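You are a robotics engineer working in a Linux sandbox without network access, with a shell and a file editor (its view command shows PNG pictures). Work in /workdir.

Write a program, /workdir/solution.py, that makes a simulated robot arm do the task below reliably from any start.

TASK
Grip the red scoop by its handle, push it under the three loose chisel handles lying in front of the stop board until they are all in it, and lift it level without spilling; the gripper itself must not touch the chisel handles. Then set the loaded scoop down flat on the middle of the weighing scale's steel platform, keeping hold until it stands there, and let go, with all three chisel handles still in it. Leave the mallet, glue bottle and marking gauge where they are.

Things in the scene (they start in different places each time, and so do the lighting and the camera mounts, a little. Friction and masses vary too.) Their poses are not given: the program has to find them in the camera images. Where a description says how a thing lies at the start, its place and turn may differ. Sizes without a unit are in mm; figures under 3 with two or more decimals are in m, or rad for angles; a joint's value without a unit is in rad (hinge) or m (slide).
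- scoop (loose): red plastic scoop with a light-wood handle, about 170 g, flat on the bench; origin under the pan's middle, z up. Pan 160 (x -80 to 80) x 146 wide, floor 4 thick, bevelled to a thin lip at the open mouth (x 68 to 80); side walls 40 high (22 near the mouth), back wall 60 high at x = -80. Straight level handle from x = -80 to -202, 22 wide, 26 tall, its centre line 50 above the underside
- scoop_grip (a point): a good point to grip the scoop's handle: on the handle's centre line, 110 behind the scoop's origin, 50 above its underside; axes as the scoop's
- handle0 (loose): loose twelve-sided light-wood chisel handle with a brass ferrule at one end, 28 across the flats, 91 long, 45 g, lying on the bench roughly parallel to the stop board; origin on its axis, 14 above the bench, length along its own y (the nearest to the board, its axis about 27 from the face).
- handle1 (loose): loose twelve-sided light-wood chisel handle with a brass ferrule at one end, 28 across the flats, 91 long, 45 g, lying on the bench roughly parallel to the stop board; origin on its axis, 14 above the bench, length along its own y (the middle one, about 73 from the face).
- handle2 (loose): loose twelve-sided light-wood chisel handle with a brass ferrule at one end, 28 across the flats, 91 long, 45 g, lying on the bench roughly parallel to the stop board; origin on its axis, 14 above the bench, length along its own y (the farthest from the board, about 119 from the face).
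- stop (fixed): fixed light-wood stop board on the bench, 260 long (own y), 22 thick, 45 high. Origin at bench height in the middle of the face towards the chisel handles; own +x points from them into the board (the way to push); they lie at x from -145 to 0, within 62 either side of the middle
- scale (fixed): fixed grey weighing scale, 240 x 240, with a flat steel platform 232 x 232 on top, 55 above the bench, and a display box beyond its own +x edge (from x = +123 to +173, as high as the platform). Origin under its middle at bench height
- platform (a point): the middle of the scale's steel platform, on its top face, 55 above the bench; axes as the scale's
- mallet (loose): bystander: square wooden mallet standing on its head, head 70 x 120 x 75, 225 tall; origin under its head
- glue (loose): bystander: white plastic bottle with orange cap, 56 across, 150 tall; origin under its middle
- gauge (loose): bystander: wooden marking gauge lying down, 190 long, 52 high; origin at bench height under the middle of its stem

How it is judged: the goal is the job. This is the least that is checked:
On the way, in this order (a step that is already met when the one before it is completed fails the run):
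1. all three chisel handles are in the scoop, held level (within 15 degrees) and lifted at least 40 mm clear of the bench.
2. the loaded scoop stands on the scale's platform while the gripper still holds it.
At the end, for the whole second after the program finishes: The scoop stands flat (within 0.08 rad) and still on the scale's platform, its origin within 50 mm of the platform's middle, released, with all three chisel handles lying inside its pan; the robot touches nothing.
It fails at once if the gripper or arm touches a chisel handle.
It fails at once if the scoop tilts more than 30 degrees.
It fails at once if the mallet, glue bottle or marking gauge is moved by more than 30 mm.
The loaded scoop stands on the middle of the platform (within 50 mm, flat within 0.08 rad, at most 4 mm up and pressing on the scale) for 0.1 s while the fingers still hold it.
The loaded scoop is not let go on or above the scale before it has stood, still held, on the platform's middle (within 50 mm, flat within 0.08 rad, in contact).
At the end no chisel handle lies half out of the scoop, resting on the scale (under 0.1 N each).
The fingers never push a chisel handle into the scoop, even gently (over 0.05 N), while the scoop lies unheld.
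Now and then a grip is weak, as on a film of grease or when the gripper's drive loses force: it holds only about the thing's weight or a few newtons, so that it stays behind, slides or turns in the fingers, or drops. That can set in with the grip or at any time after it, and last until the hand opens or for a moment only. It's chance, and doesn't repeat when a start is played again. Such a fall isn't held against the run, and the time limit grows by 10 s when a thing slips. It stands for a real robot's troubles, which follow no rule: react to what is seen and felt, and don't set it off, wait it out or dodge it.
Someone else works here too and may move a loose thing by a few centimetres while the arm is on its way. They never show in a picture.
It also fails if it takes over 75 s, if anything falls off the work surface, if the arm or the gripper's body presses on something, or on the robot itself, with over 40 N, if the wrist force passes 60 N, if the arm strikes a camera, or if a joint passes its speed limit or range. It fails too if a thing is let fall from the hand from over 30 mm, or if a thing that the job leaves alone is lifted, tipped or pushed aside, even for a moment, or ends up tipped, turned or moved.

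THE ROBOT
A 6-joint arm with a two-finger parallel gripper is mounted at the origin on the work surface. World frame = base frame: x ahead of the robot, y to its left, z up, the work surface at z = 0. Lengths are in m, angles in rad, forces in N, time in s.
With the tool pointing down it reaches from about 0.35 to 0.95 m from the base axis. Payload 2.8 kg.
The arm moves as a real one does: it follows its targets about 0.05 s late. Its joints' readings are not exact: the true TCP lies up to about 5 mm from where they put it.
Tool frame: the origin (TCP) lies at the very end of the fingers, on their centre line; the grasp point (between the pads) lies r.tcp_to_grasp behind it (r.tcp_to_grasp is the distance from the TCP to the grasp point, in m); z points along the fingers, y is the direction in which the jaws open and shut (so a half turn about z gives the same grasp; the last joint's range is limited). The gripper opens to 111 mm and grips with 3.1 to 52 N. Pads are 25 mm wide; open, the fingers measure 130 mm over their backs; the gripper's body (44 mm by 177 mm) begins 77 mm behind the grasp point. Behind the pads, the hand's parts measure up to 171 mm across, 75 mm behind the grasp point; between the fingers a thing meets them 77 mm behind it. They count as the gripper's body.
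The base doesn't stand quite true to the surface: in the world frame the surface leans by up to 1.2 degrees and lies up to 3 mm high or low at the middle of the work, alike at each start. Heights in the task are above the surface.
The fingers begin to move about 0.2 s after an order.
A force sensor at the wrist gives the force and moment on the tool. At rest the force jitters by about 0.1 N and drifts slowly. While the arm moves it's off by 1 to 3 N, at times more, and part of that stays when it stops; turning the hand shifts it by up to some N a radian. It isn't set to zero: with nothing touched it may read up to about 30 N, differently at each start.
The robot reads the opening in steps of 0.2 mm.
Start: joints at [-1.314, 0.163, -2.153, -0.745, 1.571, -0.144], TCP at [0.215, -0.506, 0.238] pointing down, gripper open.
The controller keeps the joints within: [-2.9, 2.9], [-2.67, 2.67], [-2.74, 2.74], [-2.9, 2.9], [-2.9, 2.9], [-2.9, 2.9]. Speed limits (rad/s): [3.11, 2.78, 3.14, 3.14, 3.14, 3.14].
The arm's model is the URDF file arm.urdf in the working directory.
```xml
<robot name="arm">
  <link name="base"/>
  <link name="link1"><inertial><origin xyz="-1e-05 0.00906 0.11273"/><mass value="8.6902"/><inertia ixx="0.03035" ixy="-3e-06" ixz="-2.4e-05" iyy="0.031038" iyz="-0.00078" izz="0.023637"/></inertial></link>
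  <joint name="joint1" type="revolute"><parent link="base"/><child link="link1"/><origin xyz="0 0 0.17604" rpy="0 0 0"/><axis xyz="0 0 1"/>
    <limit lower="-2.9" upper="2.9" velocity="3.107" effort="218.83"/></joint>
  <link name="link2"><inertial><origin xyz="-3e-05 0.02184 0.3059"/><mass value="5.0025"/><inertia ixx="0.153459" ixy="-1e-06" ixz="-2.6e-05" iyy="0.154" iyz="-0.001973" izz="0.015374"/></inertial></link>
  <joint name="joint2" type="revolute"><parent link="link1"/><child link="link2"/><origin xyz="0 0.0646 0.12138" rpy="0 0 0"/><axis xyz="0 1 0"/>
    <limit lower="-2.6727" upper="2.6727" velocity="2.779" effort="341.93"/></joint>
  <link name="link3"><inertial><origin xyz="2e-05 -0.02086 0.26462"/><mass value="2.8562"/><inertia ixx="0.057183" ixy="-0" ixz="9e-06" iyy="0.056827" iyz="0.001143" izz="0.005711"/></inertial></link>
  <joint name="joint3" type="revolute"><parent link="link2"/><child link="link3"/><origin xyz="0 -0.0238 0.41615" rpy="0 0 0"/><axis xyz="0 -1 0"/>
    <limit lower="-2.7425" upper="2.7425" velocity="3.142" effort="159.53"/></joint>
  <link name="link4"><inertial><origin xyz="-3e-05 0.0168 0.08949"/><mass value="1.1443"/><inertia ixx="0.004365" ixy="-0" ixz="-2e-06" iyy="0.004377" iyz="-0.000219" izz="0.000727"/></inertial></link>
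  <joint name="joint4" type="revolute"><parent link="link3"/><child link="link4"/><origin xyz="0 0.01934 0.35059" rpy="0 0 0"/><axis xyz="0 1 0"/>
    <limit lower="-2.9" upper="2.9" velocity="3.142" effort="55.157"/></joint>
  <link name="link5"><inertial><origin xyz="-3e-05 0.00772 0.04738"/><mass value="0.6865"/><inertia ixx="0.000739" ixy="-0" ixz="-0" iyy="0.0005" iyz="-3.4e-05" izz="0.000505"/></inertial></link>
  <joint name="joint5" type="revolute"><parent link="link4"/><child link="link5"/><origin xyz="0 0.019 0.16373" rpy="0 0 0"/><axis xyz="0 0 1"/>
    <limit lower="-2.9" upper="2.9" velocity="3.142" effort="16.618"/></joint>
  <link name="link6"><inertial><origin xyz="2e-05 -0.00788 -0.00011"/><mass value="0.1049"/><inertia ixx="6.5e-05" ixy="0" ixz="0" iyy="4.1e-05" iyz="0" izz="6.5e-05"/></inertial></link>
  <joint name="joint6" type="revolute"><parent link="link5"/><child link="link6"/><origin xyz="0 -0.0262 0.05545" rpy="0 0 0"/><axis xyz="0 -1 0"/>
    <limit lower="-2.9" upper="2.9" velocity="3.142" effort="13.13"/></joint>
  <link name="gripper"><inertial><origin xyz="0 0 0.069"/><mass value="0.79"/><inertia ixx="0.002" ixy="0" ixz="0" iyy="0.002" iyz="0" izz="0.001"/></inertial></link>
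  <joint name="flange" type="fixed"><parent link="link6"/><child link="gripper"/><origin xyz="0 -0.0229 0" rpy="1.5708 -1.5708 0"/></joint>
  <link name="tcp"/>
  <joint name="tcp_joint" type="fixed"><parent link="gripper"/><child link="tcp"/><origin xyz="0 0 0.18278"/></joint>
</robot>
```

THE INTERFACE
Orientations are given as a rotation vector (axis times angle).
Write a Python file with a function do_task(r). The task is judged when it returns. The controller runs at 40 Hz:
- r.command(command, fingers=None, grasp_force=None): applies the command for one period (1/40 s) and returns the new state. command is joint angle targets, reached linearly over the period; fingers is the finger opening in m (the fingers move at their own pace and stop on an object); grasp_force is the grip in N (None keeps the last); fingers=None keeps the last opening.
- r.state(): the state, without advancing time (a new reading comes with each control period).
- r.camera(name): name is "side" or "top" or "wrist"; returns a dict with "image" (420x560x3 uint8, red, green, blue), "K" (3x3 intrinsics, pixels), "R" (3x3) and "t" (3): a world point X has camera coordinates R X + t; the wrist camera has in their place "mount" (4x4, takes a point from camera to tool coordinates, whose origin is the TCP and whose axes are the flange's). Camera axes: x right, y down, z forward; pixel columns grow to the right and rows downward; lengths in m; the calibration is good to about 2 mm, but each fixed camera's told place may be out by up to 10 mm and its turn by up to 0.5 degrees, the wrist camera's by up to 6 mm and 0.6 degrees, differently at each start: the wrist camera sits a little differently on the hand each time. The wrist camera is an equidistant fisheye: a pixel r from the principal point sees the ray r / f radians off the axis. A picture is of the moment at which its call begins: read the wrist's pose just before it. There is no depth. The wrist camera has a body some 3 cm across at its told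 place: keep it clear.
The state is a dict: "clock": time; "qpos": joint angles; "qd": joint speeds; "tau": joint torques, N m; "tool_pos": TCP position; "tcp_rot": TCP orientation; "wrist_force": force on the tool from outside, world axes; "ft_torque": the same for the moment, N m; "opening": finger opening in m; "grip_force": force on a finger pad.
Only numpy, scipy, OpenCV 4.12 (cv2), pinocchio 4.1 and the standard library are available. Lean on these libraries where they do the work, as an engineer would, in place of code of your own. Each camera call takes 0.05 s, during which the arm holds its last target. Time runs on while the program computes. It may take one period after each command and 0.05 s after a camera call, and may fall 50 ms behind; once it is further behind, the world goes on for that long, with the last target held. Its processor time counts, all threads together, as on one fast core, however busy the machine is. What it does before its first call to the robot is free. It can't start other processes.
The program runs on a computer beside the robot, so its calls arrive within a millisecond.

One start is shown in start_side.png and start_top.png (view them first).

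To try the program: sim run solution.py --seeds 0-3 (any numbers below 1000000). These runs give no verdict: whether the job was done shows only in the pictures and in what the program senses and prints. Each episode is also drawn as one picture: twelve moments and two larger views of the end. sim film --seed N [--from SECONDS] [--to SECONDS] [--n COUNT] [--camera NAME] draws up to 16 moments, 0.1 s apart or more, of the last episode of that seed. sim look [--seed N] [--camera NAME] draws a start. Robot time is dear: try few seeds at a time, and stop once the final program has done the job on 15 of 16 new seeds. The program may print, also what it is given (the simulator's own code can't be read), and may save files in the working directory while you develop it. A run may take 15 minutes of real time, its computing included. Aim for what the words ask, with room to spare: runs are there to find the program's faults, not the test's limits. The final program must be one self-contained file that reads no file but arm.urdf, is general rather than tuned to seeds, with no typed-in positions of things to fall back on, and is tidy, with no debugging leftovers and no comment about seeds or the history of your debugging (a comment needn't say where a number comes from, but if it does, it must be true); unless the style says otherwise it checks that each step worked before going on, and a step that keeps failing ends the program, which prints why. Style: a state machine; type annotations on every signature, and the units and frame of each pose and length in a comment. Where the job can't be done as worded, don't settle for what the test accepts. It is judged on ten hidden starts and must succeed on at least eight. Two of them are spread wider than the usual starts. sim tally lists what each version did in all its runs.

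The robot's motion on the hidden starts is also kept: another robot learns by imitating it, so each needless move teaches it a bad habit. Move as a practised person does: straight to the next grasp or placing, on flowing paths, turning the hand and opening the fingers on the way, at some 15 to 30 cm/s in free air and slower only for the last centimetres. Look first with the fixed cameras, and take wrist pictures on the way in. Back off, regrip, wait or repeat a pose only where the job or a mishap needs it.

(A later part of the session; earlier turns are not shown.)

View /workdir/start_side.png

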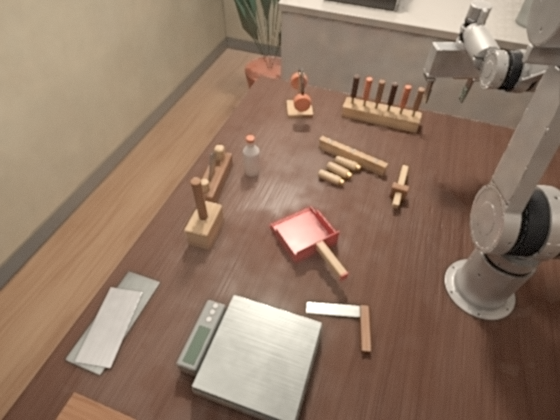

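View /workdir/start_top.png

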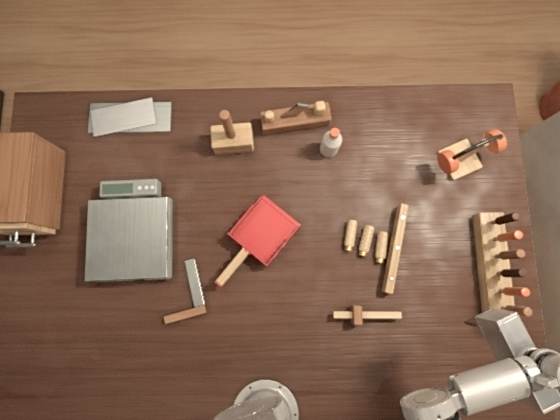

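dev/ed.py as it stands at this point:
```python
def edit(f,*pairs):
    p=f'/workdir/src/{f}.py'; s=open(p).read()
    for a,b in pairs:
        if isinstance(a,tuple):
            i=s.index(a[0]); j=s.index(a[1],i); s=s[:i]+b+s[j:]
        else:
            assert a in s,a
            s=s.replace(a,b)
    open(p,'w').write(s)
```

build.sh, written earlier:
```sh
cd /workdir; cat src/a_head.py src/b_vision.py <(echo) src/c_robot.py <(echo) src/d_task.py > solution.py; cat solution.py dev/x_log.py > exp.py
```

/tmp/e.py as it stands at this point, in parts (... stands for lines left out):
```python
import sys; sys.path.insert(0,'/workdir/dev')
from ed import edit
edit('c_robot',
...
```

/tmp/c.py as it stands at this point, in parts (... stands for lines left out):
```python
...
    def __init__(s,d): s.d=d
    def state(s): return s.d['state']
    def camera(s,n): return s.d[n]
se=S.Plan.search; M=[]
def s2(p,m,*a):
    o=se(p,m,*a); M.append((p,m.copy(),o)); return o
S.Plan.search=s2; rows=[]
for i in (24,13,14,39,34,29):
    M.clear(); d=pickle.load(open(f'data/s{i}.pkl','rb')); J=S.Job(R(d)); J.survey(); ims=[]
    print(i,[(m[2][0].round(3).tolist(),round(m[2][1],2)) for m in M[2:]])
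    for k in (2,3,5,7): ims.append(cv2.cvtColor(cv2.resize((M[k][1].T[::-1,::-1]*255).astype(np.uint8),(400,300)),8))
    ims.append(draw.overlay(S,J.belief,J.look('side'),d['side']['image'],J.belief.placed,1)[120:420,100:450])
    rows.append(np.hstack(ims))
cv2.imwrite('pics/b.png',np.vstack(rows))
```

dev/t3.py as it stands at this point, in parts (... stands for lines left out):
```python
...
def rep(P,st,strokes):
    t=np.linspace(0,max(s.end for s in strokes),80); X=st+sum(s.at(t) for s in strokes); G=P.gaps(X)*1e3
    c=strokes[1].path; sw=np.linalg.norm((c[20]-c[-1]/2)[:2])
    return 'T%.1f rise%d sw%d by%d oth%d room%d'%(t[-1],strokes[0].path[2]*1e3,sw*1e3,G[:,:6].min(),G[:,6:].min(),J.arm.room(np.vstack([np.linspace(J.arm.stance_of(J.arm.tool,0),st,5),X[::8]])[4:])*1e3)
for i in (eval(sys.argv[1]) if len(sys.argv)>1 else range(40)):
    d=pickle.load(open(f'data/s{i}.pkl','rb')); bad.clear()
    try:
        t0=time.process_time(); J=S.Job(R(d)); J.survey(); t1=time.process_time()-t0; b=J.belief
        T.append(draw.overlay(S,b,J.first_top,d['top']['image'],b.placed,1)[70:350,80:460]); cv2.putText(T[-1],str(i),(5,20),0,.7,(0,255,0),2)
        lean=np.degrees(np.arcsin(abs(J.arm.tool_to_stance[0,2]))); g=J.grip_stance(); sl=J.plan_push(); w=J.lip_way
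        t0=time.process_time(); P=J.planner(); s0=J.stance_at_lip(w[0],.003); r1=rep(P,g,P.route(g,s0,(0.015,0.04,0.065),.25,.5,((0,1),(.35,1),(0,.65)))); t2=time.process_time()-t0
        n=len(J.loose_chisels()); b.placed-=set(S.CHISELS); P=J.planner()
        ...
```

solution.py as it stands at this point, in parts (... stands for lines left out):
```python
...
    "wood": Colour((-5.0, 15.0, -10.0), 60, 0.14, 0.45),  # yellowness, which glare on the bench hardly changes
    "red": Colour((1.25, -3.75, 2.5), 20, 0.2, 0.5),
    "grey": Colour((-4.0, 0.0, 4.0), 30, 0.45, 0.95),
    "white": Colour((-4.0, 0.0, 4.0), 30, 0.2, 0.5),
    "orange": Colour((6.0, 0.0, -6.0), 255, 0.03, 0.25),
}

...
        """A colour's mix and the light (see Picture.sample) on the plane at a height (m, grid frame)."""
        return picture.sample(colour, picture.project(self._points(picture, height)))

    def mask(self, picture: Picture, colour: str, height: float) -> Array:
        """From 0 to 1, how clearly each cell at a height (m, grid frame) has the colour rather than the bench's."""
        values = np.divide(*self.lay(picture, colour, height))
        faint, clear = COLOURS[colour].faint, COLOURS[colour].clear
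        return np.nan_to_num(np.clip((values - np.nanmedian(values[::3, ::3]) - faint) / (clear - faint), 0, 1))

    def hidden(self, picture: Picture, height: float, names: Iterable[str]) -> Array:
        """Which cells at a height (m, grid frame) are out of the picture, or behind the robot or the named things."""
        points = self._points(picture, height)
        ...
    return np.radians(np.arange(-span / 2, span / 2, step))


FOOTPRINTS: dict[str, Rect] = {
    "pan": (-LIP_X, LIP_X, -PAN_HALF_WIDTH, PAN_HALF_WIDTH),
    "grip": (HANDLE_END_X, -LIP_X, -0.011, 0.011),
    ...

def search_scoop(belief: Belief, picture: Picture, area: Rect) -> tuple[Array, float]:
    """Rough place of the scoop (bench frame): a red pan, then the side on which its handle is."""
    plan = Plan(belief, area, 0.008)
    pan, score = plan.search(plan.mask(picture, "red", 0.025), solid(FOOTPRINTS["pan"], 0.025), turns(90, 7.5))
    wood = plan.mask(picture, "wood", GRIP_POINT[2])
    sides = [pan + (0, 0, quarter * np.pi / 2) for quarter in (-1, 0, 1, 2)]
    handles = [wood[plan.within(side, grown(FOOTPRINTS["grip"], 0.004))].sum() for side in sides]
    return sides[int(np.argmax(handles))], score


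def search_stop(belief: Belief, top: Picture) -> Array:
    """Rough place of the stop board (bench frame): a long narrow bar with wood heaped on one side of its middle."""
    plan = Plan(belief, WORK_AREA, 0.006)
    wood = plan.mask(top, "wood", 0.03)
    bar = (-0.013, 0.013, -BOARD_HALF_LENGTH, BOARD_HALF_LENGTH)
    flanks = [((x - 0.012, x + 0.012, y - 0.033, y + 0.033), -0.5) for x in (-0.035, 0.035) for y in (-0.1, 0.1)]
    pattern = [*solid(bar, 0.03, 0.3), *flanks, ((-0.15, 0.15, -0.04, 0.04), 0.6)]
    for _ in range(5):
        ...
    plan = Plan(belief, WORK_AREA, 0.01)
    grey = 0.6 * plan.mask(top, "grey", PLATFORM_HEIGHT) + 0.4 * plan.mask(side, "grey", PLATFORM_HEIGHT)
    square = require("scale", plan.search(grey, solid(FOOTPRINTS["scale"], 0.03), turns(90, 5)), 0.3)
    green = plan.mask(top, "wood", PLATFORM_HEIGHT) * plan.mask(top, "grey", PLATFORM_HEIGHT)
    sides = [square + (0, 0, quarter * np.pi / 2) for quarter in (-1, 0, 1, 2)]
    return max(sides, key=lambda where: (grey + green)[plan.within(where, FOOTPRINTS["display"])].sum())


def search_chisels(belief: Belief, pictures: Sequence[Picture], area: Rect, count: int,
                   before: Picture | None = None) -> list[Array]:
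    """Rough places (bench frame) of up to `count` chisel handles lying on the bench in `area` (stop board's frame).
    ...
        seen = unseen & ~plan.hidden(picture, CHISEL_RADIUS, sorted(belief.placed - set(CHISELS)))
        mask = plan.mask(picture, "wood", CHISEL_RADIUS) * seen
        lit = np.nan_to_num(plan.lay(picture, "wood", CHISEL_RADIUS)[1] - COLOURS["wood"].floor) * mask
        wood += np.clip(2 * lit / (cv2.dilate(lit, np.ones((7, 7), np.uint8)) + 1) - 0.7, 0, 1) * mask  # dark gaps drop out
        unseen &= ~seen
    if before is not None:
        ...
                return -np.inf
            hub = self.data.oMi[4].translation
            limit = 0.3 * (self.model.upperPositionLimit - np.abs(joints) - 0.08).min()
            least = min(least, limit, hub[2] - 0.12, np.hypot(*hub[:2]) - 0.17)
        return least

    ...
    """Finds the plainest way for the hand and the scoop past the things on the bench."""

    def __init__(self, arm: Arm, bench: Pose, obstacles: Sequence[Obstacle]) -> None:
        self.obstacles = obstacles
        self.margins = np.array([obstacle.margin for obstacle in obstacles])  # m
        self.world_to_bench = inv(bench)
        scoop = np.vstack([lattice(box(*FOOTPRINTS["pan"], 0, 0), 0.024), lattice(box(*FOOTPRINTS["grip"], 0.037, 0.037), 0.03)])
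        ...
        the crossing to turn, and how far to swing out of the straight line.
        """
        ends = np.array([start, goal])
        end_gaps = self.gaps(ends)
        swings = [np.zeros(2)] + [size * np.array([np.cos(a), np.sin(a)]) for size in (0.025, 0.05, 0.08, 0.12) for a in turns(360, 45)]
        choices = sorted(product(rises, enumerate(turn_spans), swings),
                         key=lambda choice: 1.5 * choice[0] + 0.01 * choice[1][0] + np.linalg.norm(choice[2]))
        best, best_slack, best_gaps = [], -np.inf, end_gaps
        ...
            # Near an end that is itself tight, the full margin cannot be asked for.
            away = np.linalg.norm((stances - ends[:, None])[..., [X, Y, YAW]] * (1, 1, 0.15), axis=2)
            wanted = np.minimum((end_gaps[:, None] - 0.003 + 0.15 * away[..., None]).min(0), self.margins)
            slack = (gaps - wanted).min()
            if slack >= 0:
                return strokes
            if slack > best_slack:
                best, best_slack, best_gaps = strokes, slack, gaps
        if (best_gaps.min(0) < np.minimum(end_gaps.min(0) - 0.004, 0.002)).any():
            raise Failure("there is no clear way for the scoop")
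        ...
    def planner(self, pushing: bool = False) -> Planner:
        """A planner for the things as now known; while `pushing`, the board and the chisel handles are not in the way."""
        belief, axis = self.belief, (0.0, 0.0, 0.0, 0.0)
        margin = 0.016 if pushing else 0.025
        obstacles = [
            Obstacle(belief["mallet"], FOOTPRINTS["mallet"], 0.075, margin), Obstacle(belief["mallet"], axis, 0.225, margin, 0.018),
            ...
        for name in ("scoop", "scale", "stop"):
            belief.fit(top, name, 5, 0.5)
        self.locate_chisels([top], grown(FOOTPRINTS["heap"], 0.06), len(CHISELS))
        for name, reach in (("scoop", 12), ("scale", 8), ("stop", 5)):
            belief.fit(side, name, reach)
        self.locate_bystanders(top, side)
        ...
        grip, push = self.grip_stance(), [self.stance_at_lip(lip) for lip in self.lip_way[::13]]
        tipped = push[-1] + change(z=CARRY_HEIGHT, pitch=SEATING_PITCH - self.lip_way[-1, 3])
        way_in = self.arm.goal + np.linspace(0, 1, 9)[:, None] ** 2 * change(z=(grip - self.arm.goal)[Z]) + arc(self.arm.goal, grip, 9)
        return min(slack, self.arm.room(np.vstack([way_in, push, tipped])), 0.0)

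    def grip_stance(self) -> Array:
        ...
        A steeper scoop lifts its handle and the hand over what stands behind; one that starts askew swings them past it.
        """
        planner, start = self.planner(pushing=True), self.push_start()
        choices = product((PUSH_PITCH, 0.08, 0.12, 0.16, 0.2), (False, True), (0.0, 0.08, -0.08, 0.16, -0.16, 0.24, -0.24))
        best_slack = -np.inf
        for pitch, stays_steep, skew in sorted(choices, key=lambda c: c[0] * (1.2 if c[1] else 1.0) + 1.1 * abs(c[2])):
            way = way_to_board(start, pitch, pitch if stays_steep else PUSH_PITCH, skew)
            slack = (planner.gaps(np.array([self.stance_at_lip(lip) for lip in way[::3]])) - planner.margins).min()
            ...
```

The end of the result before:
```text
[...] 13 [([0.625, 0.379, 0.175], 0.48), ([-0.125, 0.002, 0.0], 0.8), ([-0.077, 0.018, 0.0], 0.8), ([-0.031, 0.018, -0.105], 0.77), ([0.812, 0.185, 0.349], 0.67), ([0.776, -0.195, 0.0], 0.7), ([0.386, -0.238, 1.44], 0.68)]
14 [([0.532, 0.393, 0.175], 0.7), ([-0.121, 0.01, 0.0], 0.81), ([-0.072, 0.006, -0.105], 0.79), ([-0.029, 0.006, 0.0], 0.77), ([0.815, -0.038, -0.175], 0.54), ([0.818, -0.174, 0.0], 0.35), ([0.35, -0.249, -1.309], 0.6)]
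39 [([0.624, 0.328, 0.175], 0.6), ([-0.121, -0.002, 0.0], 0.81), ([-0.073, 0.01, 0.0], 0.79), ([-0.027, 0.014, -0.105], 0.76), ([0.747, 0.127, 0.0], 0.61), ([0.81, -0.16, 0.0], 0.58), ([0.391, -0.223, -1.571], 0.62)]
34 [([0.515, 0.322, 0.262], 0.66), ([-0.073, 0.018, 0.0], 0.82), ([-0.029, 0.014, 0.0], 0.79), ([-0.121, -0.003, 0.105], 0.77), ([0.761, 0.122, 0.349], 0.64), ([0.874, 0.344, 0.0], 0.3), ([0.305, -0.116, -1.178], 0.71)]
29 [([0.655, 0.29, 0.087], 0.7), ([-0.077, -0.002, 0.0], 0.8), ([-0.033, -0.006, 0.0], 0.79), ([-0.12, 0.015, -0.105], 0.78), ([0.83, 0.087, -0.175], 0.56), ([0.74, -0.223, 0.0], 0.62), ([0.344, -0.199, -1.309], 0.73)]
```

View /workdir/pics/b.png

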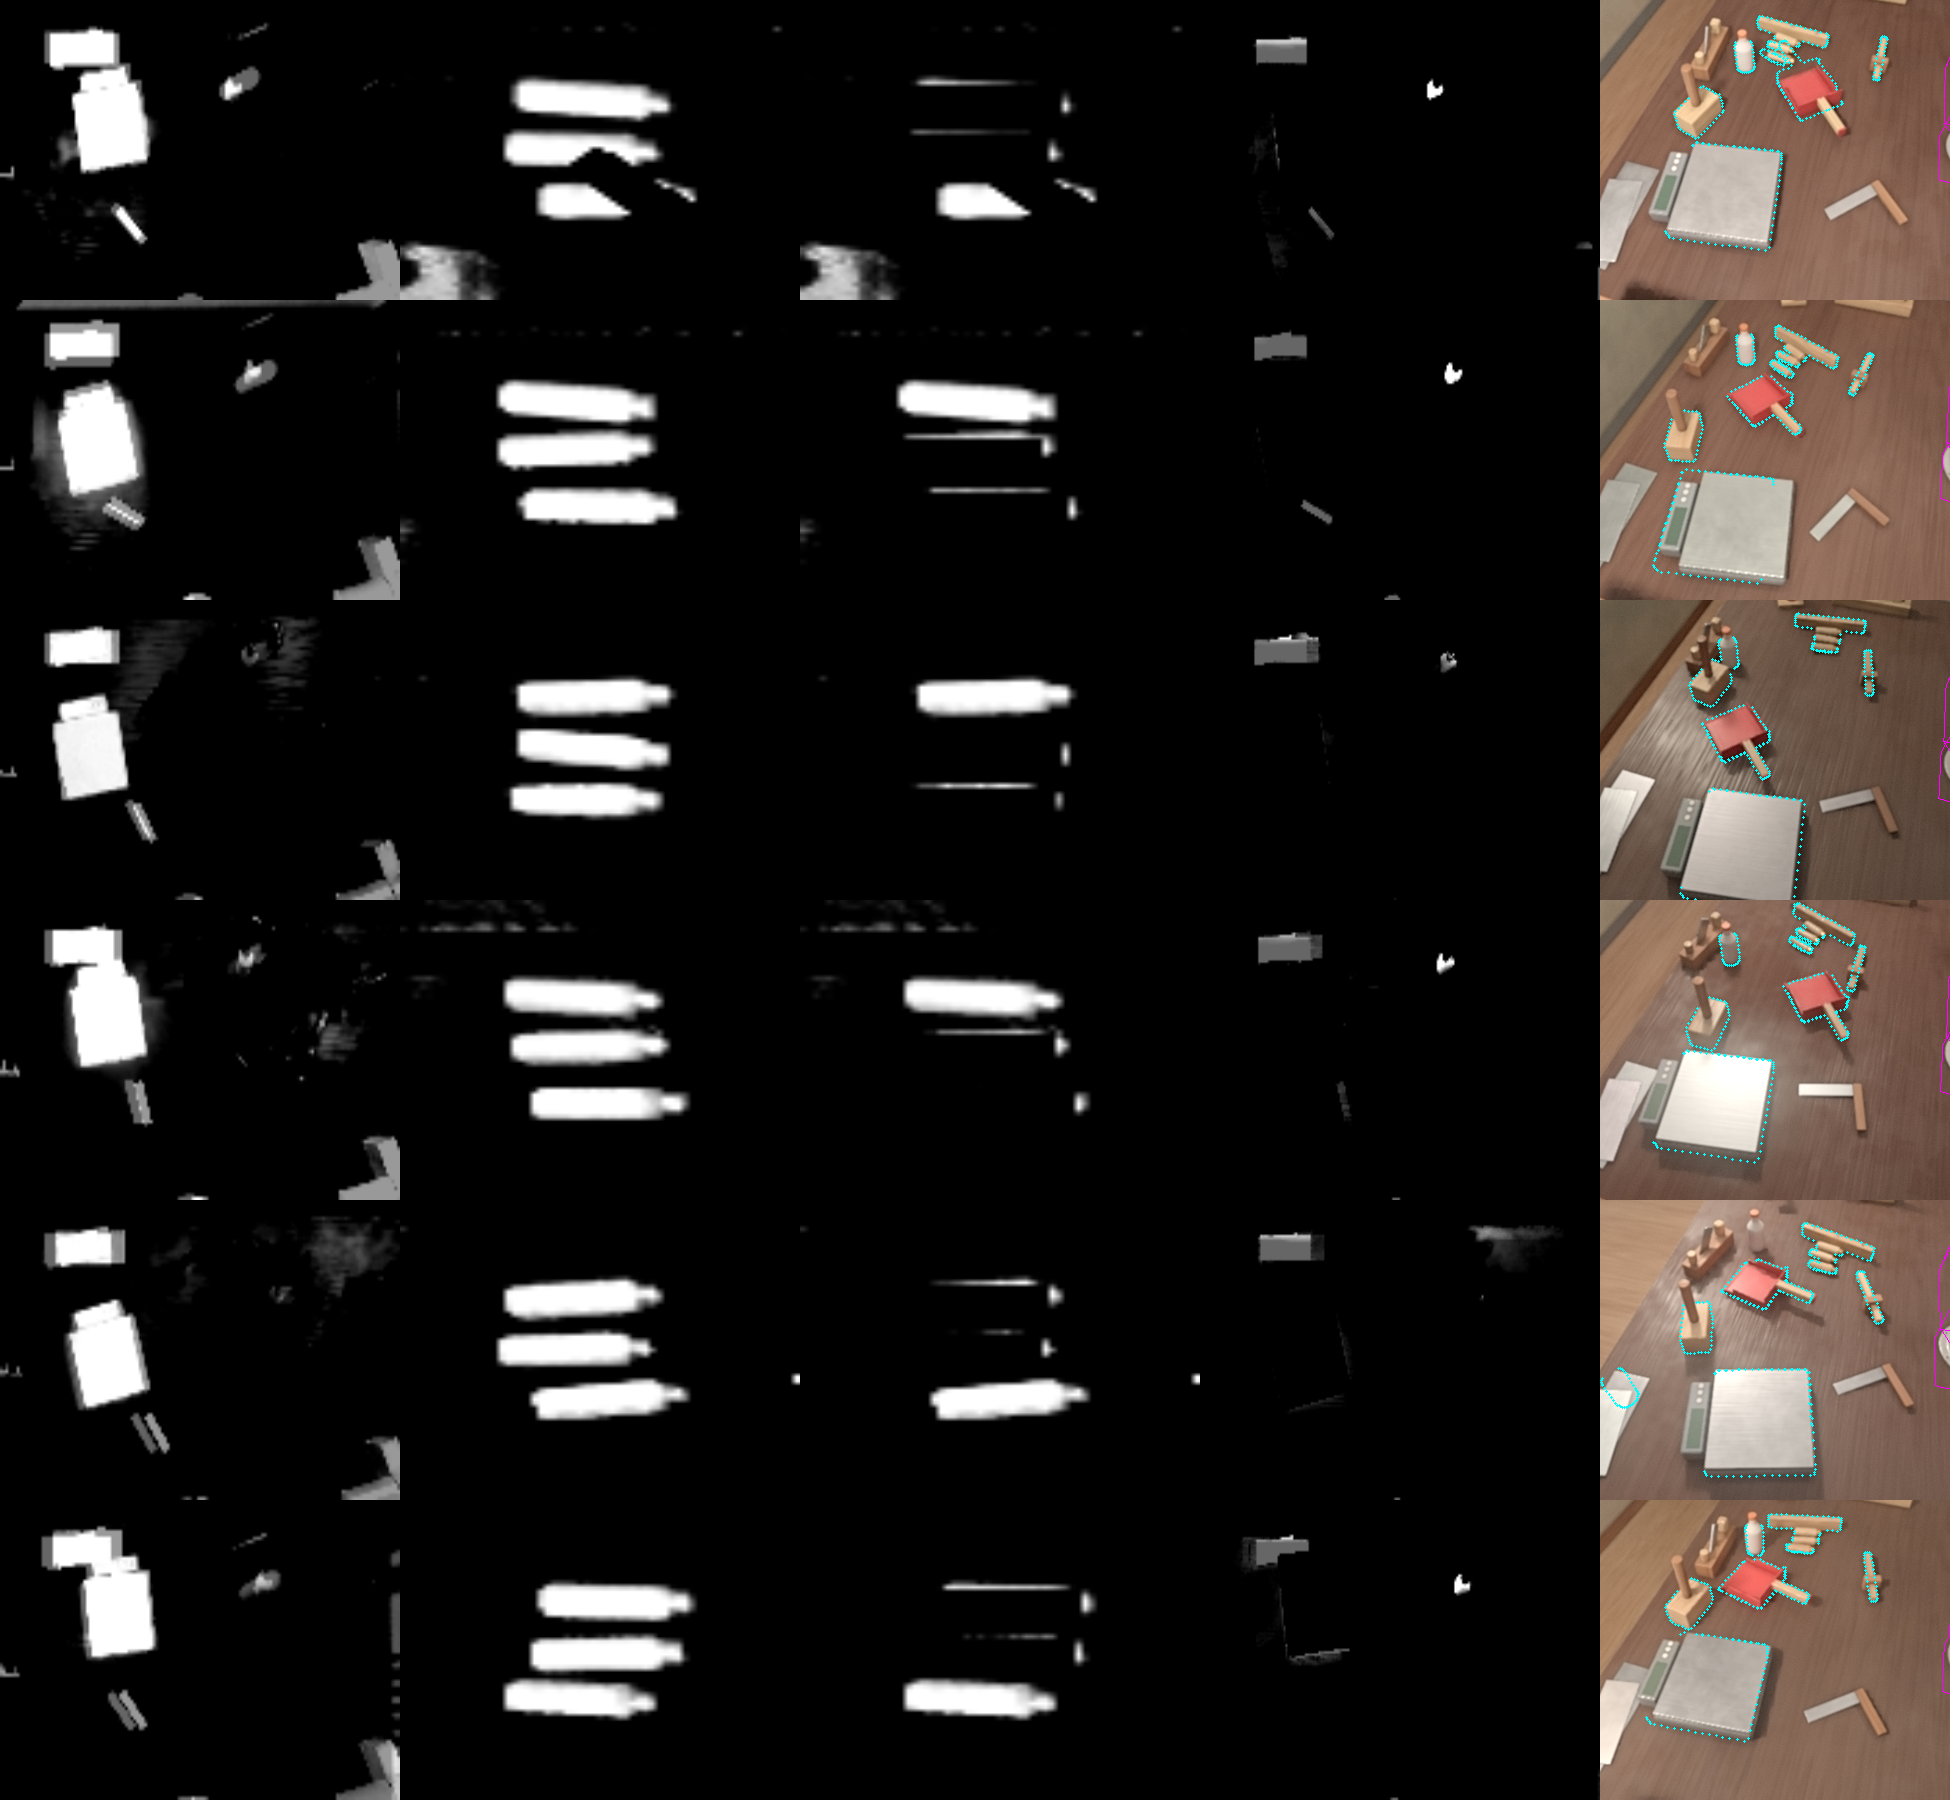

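```bash
cd /workdir; python - <<'E'
import sys; sys.path.insert(0,'/workdir/dev')
from ed import edit
edit('b_vision',
('''    "orange": Colour((6.0, 0.0, -6.0), 255, 0.03, 0.25),''','''    "orange": Colour((8.0, -4.0, -4.0), 255, 0.08, 0.4),
    "green": Colour((-8.0, 10.0, -2.0), 60, 1.2, 2.8),'''),
('Colour((-4.0, 0.0, 4.0), 30, 0.2, 0.5)','Colour((-4.0, 0.0, 4.0), 30, 0.08, 0.45)'),
(('    def mask(self','    def hidden'),'''    def mask(self, picture: Picture, colour: str, height: float, widest: float | None = None) -> Array:
        """From 0 to 1, how clearly each cell at a height (m, grid frame) has the colour rather than the bench's.

        With `widest` (m), only narrower patches count, each against its own surroundings.
        """
        values = np.divide(*self.lay(picture, colour, height))
        excess = np.nan_to_num(values - np.nanmedian(values[::3, ::3]))
        if widest is not None:
            excess = cv2.morphologyEx(np.maximum(excess, 0), cv2.MORPH_TOPHAT, np.ones((int(widest / self.cell) | 1,) * 2, np.uint8))
        return np.clip((excess - COLOURS[colour].faint) / (COLOURS[colour].clear - COLOURS[colour].faint), 0, 1)

'''),
(('''    wood = plan.mask(picture, "wood", GRIP_POINT[2])''','def search_stop'),'''    wood = plan.mask(picture, "wood", GRIP_POINT[2])

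    def handle_shows(where: Array) -> float:
        """Wood right up to the pan and all along the middle line, but not beside it."""
        along = [plan.share(wood, where, (x - 0.03, x, -0.012, 0.012)) for x in (-0.09, -0.12, -0.15)]
        beside = [plan.share(wood, where, (-0.2, -0.1, y - 0.01, y + 0.01)) for y in (-0.035, 0.035)]
        return along[0] + np.mean(along) + min(along) - sum(beside)

    return max(quarter_turns(pan), key=handle_shows), score


'''),
(('''    green = plan.mask(top, "wood", PLATFORM''','def search_chisels'),'''    green = sum(np.nan_to_num(np.divide(*plan.lay(picture, "green", PLATFORM_HEIGHT)), nan=-2.0) for picture in (top, side))
    near_edge = (0.09, 0.19, -0.09, 0.09)
    facing = max(quarter_turns(square), key=lambda where: np.sort(green[plan.within(where, near_edge)])[-15:].sum())
    shoulders = [((0.128, 0.17, y - 0.012, y + 0.012), -0.15) for y in (-0.11, 0.11)]
    pattern = [*solid(FOOTPRINTS["scale"], 0.03), (FOOTPRINTS["display"], 0.35), *shoulders, ((0.18, 0.21, -0.09, 0.09), -0.1)]
    return plan.search(grey, pattern, facing[2] + turns(15, 2.5))[0]


'''),
(''',
    "green": Colour((-8.0, 10.0, -2.0), 60, 1.2, 2.8),''',''',
    "green": Colour((-8.0, 10.0, -2.0), 60, 1.2, 2.8),'''),
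('FOOTPRINTS: dict','''def quarter_turns(where: Array) -> list[Array]:
    """A place (x, y, yaw) facing each of four ways."""
    return [where + (0, 0, quarter * np.pi / 2) for quarter in (-1, 0, 1, 2)]


FOOTPRINTS: dict'''),
(('    def both(','    stem ='),'''    def both(colour: str, height: float, widest: float | None = None) -> Array:
        """Only what really is at that height (m) falls on the same cells in both pictures."""
        return np.minimum(plan.mask(top, colour, height, widest), plan.mask(side, colour, height, widest)) * free

    head = (both("wood", 0.03) + both("wood", 0.07)) / 2
    mallet = plan.search(head, solid(FOOTPRINTS["mallet"], 0.025), turns(180, 10))
    cap = cv2.dilate(both("orange", 0.142, 0.06), np.ones((7, 7), np.uint8))
    body = np.mean([both("white", height, 0.08) for height in (0.03, 0.06, 0.09)], axis=0)
    bottle = body * (0.2 + 0.8 * cap) * ~plan.within(mallet[0], grown(FOOTPRINTS["mallet"], 0.015))
    glue = plan.search(bottle, [(grown(FOOTPRINTS["glue"], -0.004), 1.0)], np.zeros(1))
'''),
('''    plan = Plan(belief, area, 0.008)
    pan, score = plan.search(plan.mask(picture, "red", 0.025), solid(FOOTPRINTS["pan"], 0.025), turns(90, 7.5))''','''    plan = Plan(belief, area, 0.008, belief.bench() @ pose((0, 0, belief.scoop_support)))
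    pan, score = plan.search(plan.mask(picture, "red", 0.025), solid(grown(SQUARE_PAN, 0.0), 0.025), turns(90, 6))'''.replace('grown(SQUARE_PAN, 0.0)','(-0.078, 0.078, -0.078, 0.078)')),
('0.7, 0, 1) * mask','0.7, 0, 1) * mask'),
)
edit('d_task',('(("scoop", 12), ("scale", 8), ("stop", 5))','(("scoop", 12), ("stop", 8))'),
('(0.0, 0.08, -0.08, 0.16, -0.16, 0.24, -0.24))','0.08 * np.arange(-5, 6))'),('+ 1.1 * abs(c[2])','+ 1.5 * abs(c[2])'),
('margin = 0.016 if','margin = 0.013 if'),
('np.vstack([way_in, push, tipped])','np.vstack([way_in, np.linspace(grip, push[0], 5), push, tipped])'),
)
edit('c_robot',('np.hypot(*hub[:2]) - 0.17','np.hypot(*hub[:2]) - 0.145'),
('''            slack = (gaps - wanted).min()
            if slack >= 0:
''','''            slack = (gaps - wanted).min()
            if slack > best_slack:
                slack = min(slack, self.arm.room(stances[::3]) - least_room)
            if slack >= 0:
'''),
('        end_gaps = self.gaps(ends)\n','        end_gaps = self.gaps(ends)\n        least_room = max(min(self.arm.room(np.linspace(start, goal, 8)), 0.0) - 0.003, -0.015)\n'),
('        self.obstacles = obstacles\n','        self.arm = arm\n        self.obstacles = obstacles\n'))
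E
bash dev/build.sh
python - <<'E'
s=open('/workdir/dev/t3.py').read()
s=s.replace("T=[]\n","""T=[]
se=S.Plan.search; M=[]
def s2(p,m,*a):
    o=se(p,m,*a); M.append((p,m.copy(),o,a)); return o
S.Plan.search=s2
def second(k):
    p,m,o,a=M[k]; m=m*(np.hypot(p.x-o[0][0],p.y-o[0][1])>.11); return se(p,m.astype(np.float32),*a)[1]
def goto(st):
    for x in np.linspace(J.arm.stance_of(J.arm.tool,0),st,12): J.arm.joints=J.arm.solve(x+S.change(z=.05)*(not np.allclose(x,st)),J.arm.joints)
""",1)
s=s.replace("g=J.grip_stance();","g=J.grip_stance(); sc+=[second(-3),second(-2),second(-1)]; q0=J.arm.joints\n        for x in J.arm.goal+S.arc(J.arm.goal,g,12): J.arm.joints=J.arm.solve(x+S.change(z=g[2]-x[2]),J.arm.joints)\n       ")
s=s.replace("J.arm.room(np.vstack([np.linspace(J.arm.stance_of(J.arm.tool,0),st,5),X[::8]])[4:])","J.arm.room(X[::4])").replace("'lean %d","'yaw %.1f %.1f '%(b['scoop'][2],b['scale'][2]),'lean %d")
open('/workdir/dev/t3.py','w').write(s)
E
OMP_NUM_THREADS=1 python dev/t3.py
```

```text
0 3 [0.66 0.92 0.65 0.49 0.16 0.2 ] yaw -0.7 0.2  lean 25 push p0.08-0.04 skew0.24 sl4 | T1.8 rise33 sw80 by23 oth11 room50 | T3.4 rise0 sw0 by48 oth11 room143 | t 0.8 0.4 0.0
1 3 [0.66 0.87 0.61 0.52 0.05 0.41] yaw -0.8 0.4  lean 25 push p0.04-0.04 skew0.00 sl6 | T0.9 rise25 sw0 by55 oth13 room25 | T2.7 rise0 sw80 by20 oth11 room24 | t 0.6 0.0 0.1 s:scoop
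2 3 [0.59 0.89 0.68 0.49 0.18 0.22] yaw -0.9 0.3  lean 25 push p0.04-0.04 skew0.00 sl11 | T2.0 rise25 sw0 by26 oth13 room72 | T2.8 rise0 sw0 by24 oth11 room137 | t 0.6 0.0 0.0
3 3 [0.71 0.85 0.7  0.48 0.15 0.25] yaw -0.8 0.1  lean 25 push p0.04-0.04 skew0.00 sl47 | T1.4 rise25 sw24 by95 oth9 room56 | T2.7 rise0 sw0 by56 oth11 room82 | t 0.6 0.0 0.0
4 3 [0.76 0.92 0.71 0.52 0.11 0.2 ] yaw -0.5 0.0  lean 25 push p0.20-0.04 skew0.16 sl5 | T2.5 rise55 sw24 by21 oth16 room42 | T3.0 rise0 sw50 by32 oth11 room172 | t 1.0 0.2 0.1
5 3 [0.69 0.91 0.63 0.48 0.13 0.28] yaw -1.0 0.0  lean 25 push p0.04-0.04 skew0.00 sl29 | T1.7 rise23 sw0 by43 oth9 room24 | T2.7 rise1 sw0 by38 oth12 room177 | t 0.6 0.0 0.0
6 3 [0.69 0.81 0.69 0.49 0.06 0.17] yaw -0.7 0.2  lean 25 push p0.04-0.04 skew0.00 sl53 | T2.2 rise26 sw0 by31 oth13 room57 | T3.0 rise0 sw0 by44 oth11 room143 | t 0.7 0.0 0.0 s:scoop s:glue
7 3 [0.79 0.87 0.71 0.47 0.16 0.43] yaw -0.2 0.0  lean 19 push p0.20-0.20 skew0.00 sl-1 | T3.3 rise54 sw50 by12 oth13 room66 | T3.4 rise0 sw0 by25 oth11 room182 | t 1.4 0.2 0.0
8 3 [0.64 0.41 0.67 0.49 0.12 0.19] yaw -0.5 0.1  lean 12 push p0.04-0.04 skew0.00 sl40 | T2.3 rise25 sw120 by75 oth9 room-3 | T2.7 rise0 sw0 by76 oth11 room25 | t 0.6 0.9 0.0 s:gauge
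9 3 [0.53 0.92 0.65 0.52 0.2  0.41] yaw -0.4 0.4  lean 25 push p0.04-0.04 skew0.00 sl6 | T1.7 rise25 sw25 by20 oth8 room44 | T2.7 rise2 sw0 by19 oth12 room178 | t 0.8 0.0 0.0
10 3 [0.65 0.9  0.7  0.51 0.15 0.26] yaw -0.3 0.4  lean 25 push p0.04-0.04 skew0.00 sl25 | T2.6 rise25 sw0 by39 oth12 room11 | T2.9 rise0 sw0 by38 oth11 room160 | t 0.6 0.0 0.0
11 3 [0.63 0.91 0.69 0.46 0.29 0.27] yaw -0.5 0.2  lean 25 push p0.12-0.04 skew0.00 sl6 | T1.8 rise64 sw0 by102 oth12 room39 | T2.4 rise0 sw0 by124 oth11 room47 | t 0.6 0.1 0.0 s:scoop
12 3 [0.61 0.49 0.65 0.48 0.14 0.62] yaw -0.8 0.4  lean 25 push p0.04-0.04 skew0.00 sl58 | T1.2 rise26 sw0 by102 oth12 room65 | T2.8 rise0 sw0 by80 oth11 room95 | t 0.6 0.0 0.0 s:stop s:glue
13 3 [0.66 0.89 0.63 0.5  0.2  0.21] yaw -0.6 -1.4  lean 25 push p0.04-0.04 skew0.00 sl12 | T1.8 rise25 sw50 by25 oth13 room50 | T3.1 rise0 sw0 by26 oth11 room177 | t 0.6 0.1 0.0
14 3 [0.54 0.65 0.6  0.49 0.09 0.41] yaw -0.7 0.2  lean 25 push p0.04-0.04 skew0.00 sl31 | T2.1 rise26 sw24 by31 oth13 room49 | T3.6 rise0 sw0 by47 oth11 room43 | t 0.6 0.0 0.0 s:mallet
15 3 [0.6  0.62 0.72 0.52 0.15 0.2 ] yaw -0.2 0.4  lean 25 push p0.04-0.04 skew0.00 sl20 | T1.9 rise25 sw25 by24 oth8 room39 | T2.6 rise0 sw0 by82 oth11 room155 | t 0.6 0.0 0.0
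16 3 [0.62 0.92 0.65 0.52 0.15 0.48] yaw -0.8 0.2  lean 25 push p0.08-0.04 skew0.08 sl0 | T1.8 rise33 sw24 by13 oth8 room2 | T3.3 rise0 sw24 by31 oth11 room173 | t 0.7 0.1 0.0
17 3 [0.67 0.87 0.62 0.5  0.05 0.25] yaw -0.9 0.2  lean 25 push p0.04-0.04 skew0.00 sl56 | T1.5 rise25 sw0 by71 oth13 room45 | T3.3 rise0 sw0 by70 oth11 room129 | t 1.1 0.0 0.0
18 3 [0.63 0.86 0.68 0.52 0.15 0.3 ] yaw -0.5 -0.0  lean 25 push p0.04-0.04 skew0.00 sl7 | T2.8 rise26 sw0 by28 oth13 room52 | T3.6 rise0 sw0 by71 oth11 room155 | t 0.7 0.0 0.0 s:glue
19 3 [0.68 0.65 0.67 0.5  0.2  0.35] yaw -0.3 0.2  lean 25 push p0.08-0.08 skew0.00 sl5 | T3.1 rise33 sw25 by25 oth13 room35 | T3.5 rise0 sw0 by40 oth11 room150 | t 0.6 0.1 0.0 s:glue
20 3 [0.67 0.88 0.63 0.51 0.1  0.57] yaw -0.9 0.1  lean 25 push p0.04-0.04 skew0.00 sl28 | T1.8 rise25 sw0 by33 oth12 room40 | T3.3 rise0 sw0 by38 oth11 room80 | t 1.0 0.0 0.0
21 3 [0.55 0.86 0.69 0.5  0.19 0.27] yaw -0.7 0.0  lean 25 push p0.04-0.04 skew0.00 sl52 | T1.7 rise25 sw0 by55 oth11 room59 | T3.1 rise2 sw0 by51 oth12 room136 | t 0.8 0.0 0.0
22 3 [0.58 0.83 0.63 0.5  0.08 0.42] yaw -0.3 0.2  lean 4 push p0.04-0.04 skew0.00 sl41 | T1.4 rise25 sw25 by55 oth13 room1 | T3.0 rise2 sw0 by56 oth12 room38 | t 0.6 0.1 0.0
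23 3 [0.65 0.57 0.65 0.5  0.16 0.2 ] yaw -0.4 0.3  lean 25 push p0.04-0.04 skew0.00 sl25 | T2.1 rise49 sw0 by39 oth12 room42 | T2.9 rise0 sw0 by61 oth11 room94 | t 0.8 0.1 0.0 s:glue
24 3 [0.62 0.88 0.6  0.55 0.1  0.53] yaw -0.9 0.2  lean 25 push p0.16-0.16 skew0.08 sl-27 | T1.9 rise47 sw50 by-9 oth14 room-4 | T2.8 rise0 sw0 by-14 oth11 room177 | t 1.7 1.0 0.0
25 3 [0.51 0.41 0.69 0.43 0.14 0.26] yaw -0.7 0.2  lean 25 push p0.04-0.04 skew0.00 sl17 | T1.7 rise25 sw25 by28 oth12 room52 | T3.2 rise0 sw0 by30 oth11 room170 | t 0.6 0.0 0.0
26 3 [0.69 0.88 0.69 0.49 0.06 0.24] yaw -0.3 0.4  lean 4 push p0.04-0.04 skew0.00 sl25 | T2.2 rise25 sw120 by31 oth10 room-16 | T3.0 rise0 sw0 by44 oth11 room150 | t 0.6 1.0 0.0
27 3 [0.67 0.66 0.71 0.49 0.17 0.25] yaw -0.6 0.1  lean 25 push p0.08-0.04 skew0.00 sl1 | T1.8 rise33 sw0 by103 oth11 room46 | T2.5 rise0 sw0 by97 oth11 room97 | t 0.6 0.0 0.0
28 3 [0.56 0.47 0.66 0.51 0.07 0.25] yaw -1.0 0.2  lean 25 push p0.20-0.20 skew0.40 sl-7 | T2.1 rise55 sw0 by9 oth13 room98 | T4.1 rise0 sw120 by19 oth11 room60 | t 1.7 0.0 0.2
29 3 [0.56 0.84 0.73 0.51 0.15 0.22] yaw -0.2 0.1  lean 25 push p0.04-0.04 skew0.00 sl49 | T2.3 rise25 sw25 by33 oth10 room36 | T3.0 rise0 sw0 by28 oth11 room111 | t 0.8 0.1 0.0 s:glue
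30 3 [0.65 0.69 0.63 0.5  0.08 0.56] yaw -0.3 0.4  lean 25 push p0.04-0.04 skew0.00 sl60 | T1.9 rise27 sw0 by49 oth13 room22 | T3.7 rise0 sw0 by30 oth11 room98 | t 0.6 0.0 0.0
31 3 [0.66 0.91 0.71 0.51 0.2  0.46] yaw -0.3 0.2  lean 4 push p0.04-0.04 skew0.00 sl32 | T1.8 rise26 sw0 by50 oth10 room1 | T3.3 rise0 sw0 by56 oth11 room145 | t 0.6 0.0 0.0
32 3 [0.69 0.9  0.67 0.5  0.14 0.48] yaw -0.8 0.2  lean 25 push p0.04-0.04 skew0.00 sl70 | T1.7 rise25 sw0 by81 oth13 room1 | T3.1 rise1 sw0 by42 oth12 room98 | t 0.6 0.0 0.0
33 3 [0.66 0.91 0.65 0.5  0.1  0.24] yaw -0.6 0.1  lean 12 push p0.20-0.20 skew0.24 sl0 | T2.2 rise54 sw50 by18 oth17 room108 | T3.7 rise1 sw0 by32 oth12 room118 | t 1.3 0.2 0.0 s:scoop
34 3 [0.65 0.25 0.65 0.51 0.11 0.19] yaw -0.3 0.3  lean 25 push p0.04-0.04 skew0.00 sl37 | T2.1 rise49 sw0 by41 oth12 room36 | T2.9 rise0 sw0 by30 oth11 room95 | t 0.9 0.1 0.0 s:glue
35 3 [0.73 0.91 0.67 0.51 0.13 0.21] yaw -0.9 0.1  lean 25 push p0.04-0.04 skew0.00 sl32 | T1.2 rise25 sw0 by63 oth8 room77 | T2.7 rise0 sw0 by62 oth11 room74 | t 0.6 0.0 0.0
36 3 [0.63 0.31 0.63 0.49 0.08 0.61] yaw -0.4 0.2  lean 25 push p0.04-0.04 skew0.00 sl26 | T1.9 rise25 sw25 by30 oth12 room23 | T3.1 rise0 sw0 by48 oth11 room155 | t 0.7 0.0 0.0
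37 3 [0.61 0.91 0.61 0.49 0.18 0.51] yaw -0.8 0.4  lean 25 push p0.04-0.04 skew0.00 sl95 | T1.6 rise25 sw0 by38 oth12 room67 | T3.0 rise0 sw0 by118 oth11 room128 | t 0.6 0.0 0.0
38 3 [0.57 0.48 0.69 0.5  0.19 0.47] yaw -0.3 0.1  lean 25 push p0.04-0.04 skew0.00 sl22 | T1.6 rise25 sw25 by60 oth11 room5 | T2.6 rise0 sw0 by63 oth11 room41 | t 0.7 0.0 0.0
39 3 [0.61 0.85 0.6  0.51 0.16 0.37] yaw -0.9 0.2  lean 4 push p0.04-0.04 skew0.00 sl7 | T2.0 rise24 sw24 by20 oth12 room2 | T3.4 rise0 sw0 by35 oth11 room159 | t 0.7 0.0 0.0 s:scoop s:mallet
```

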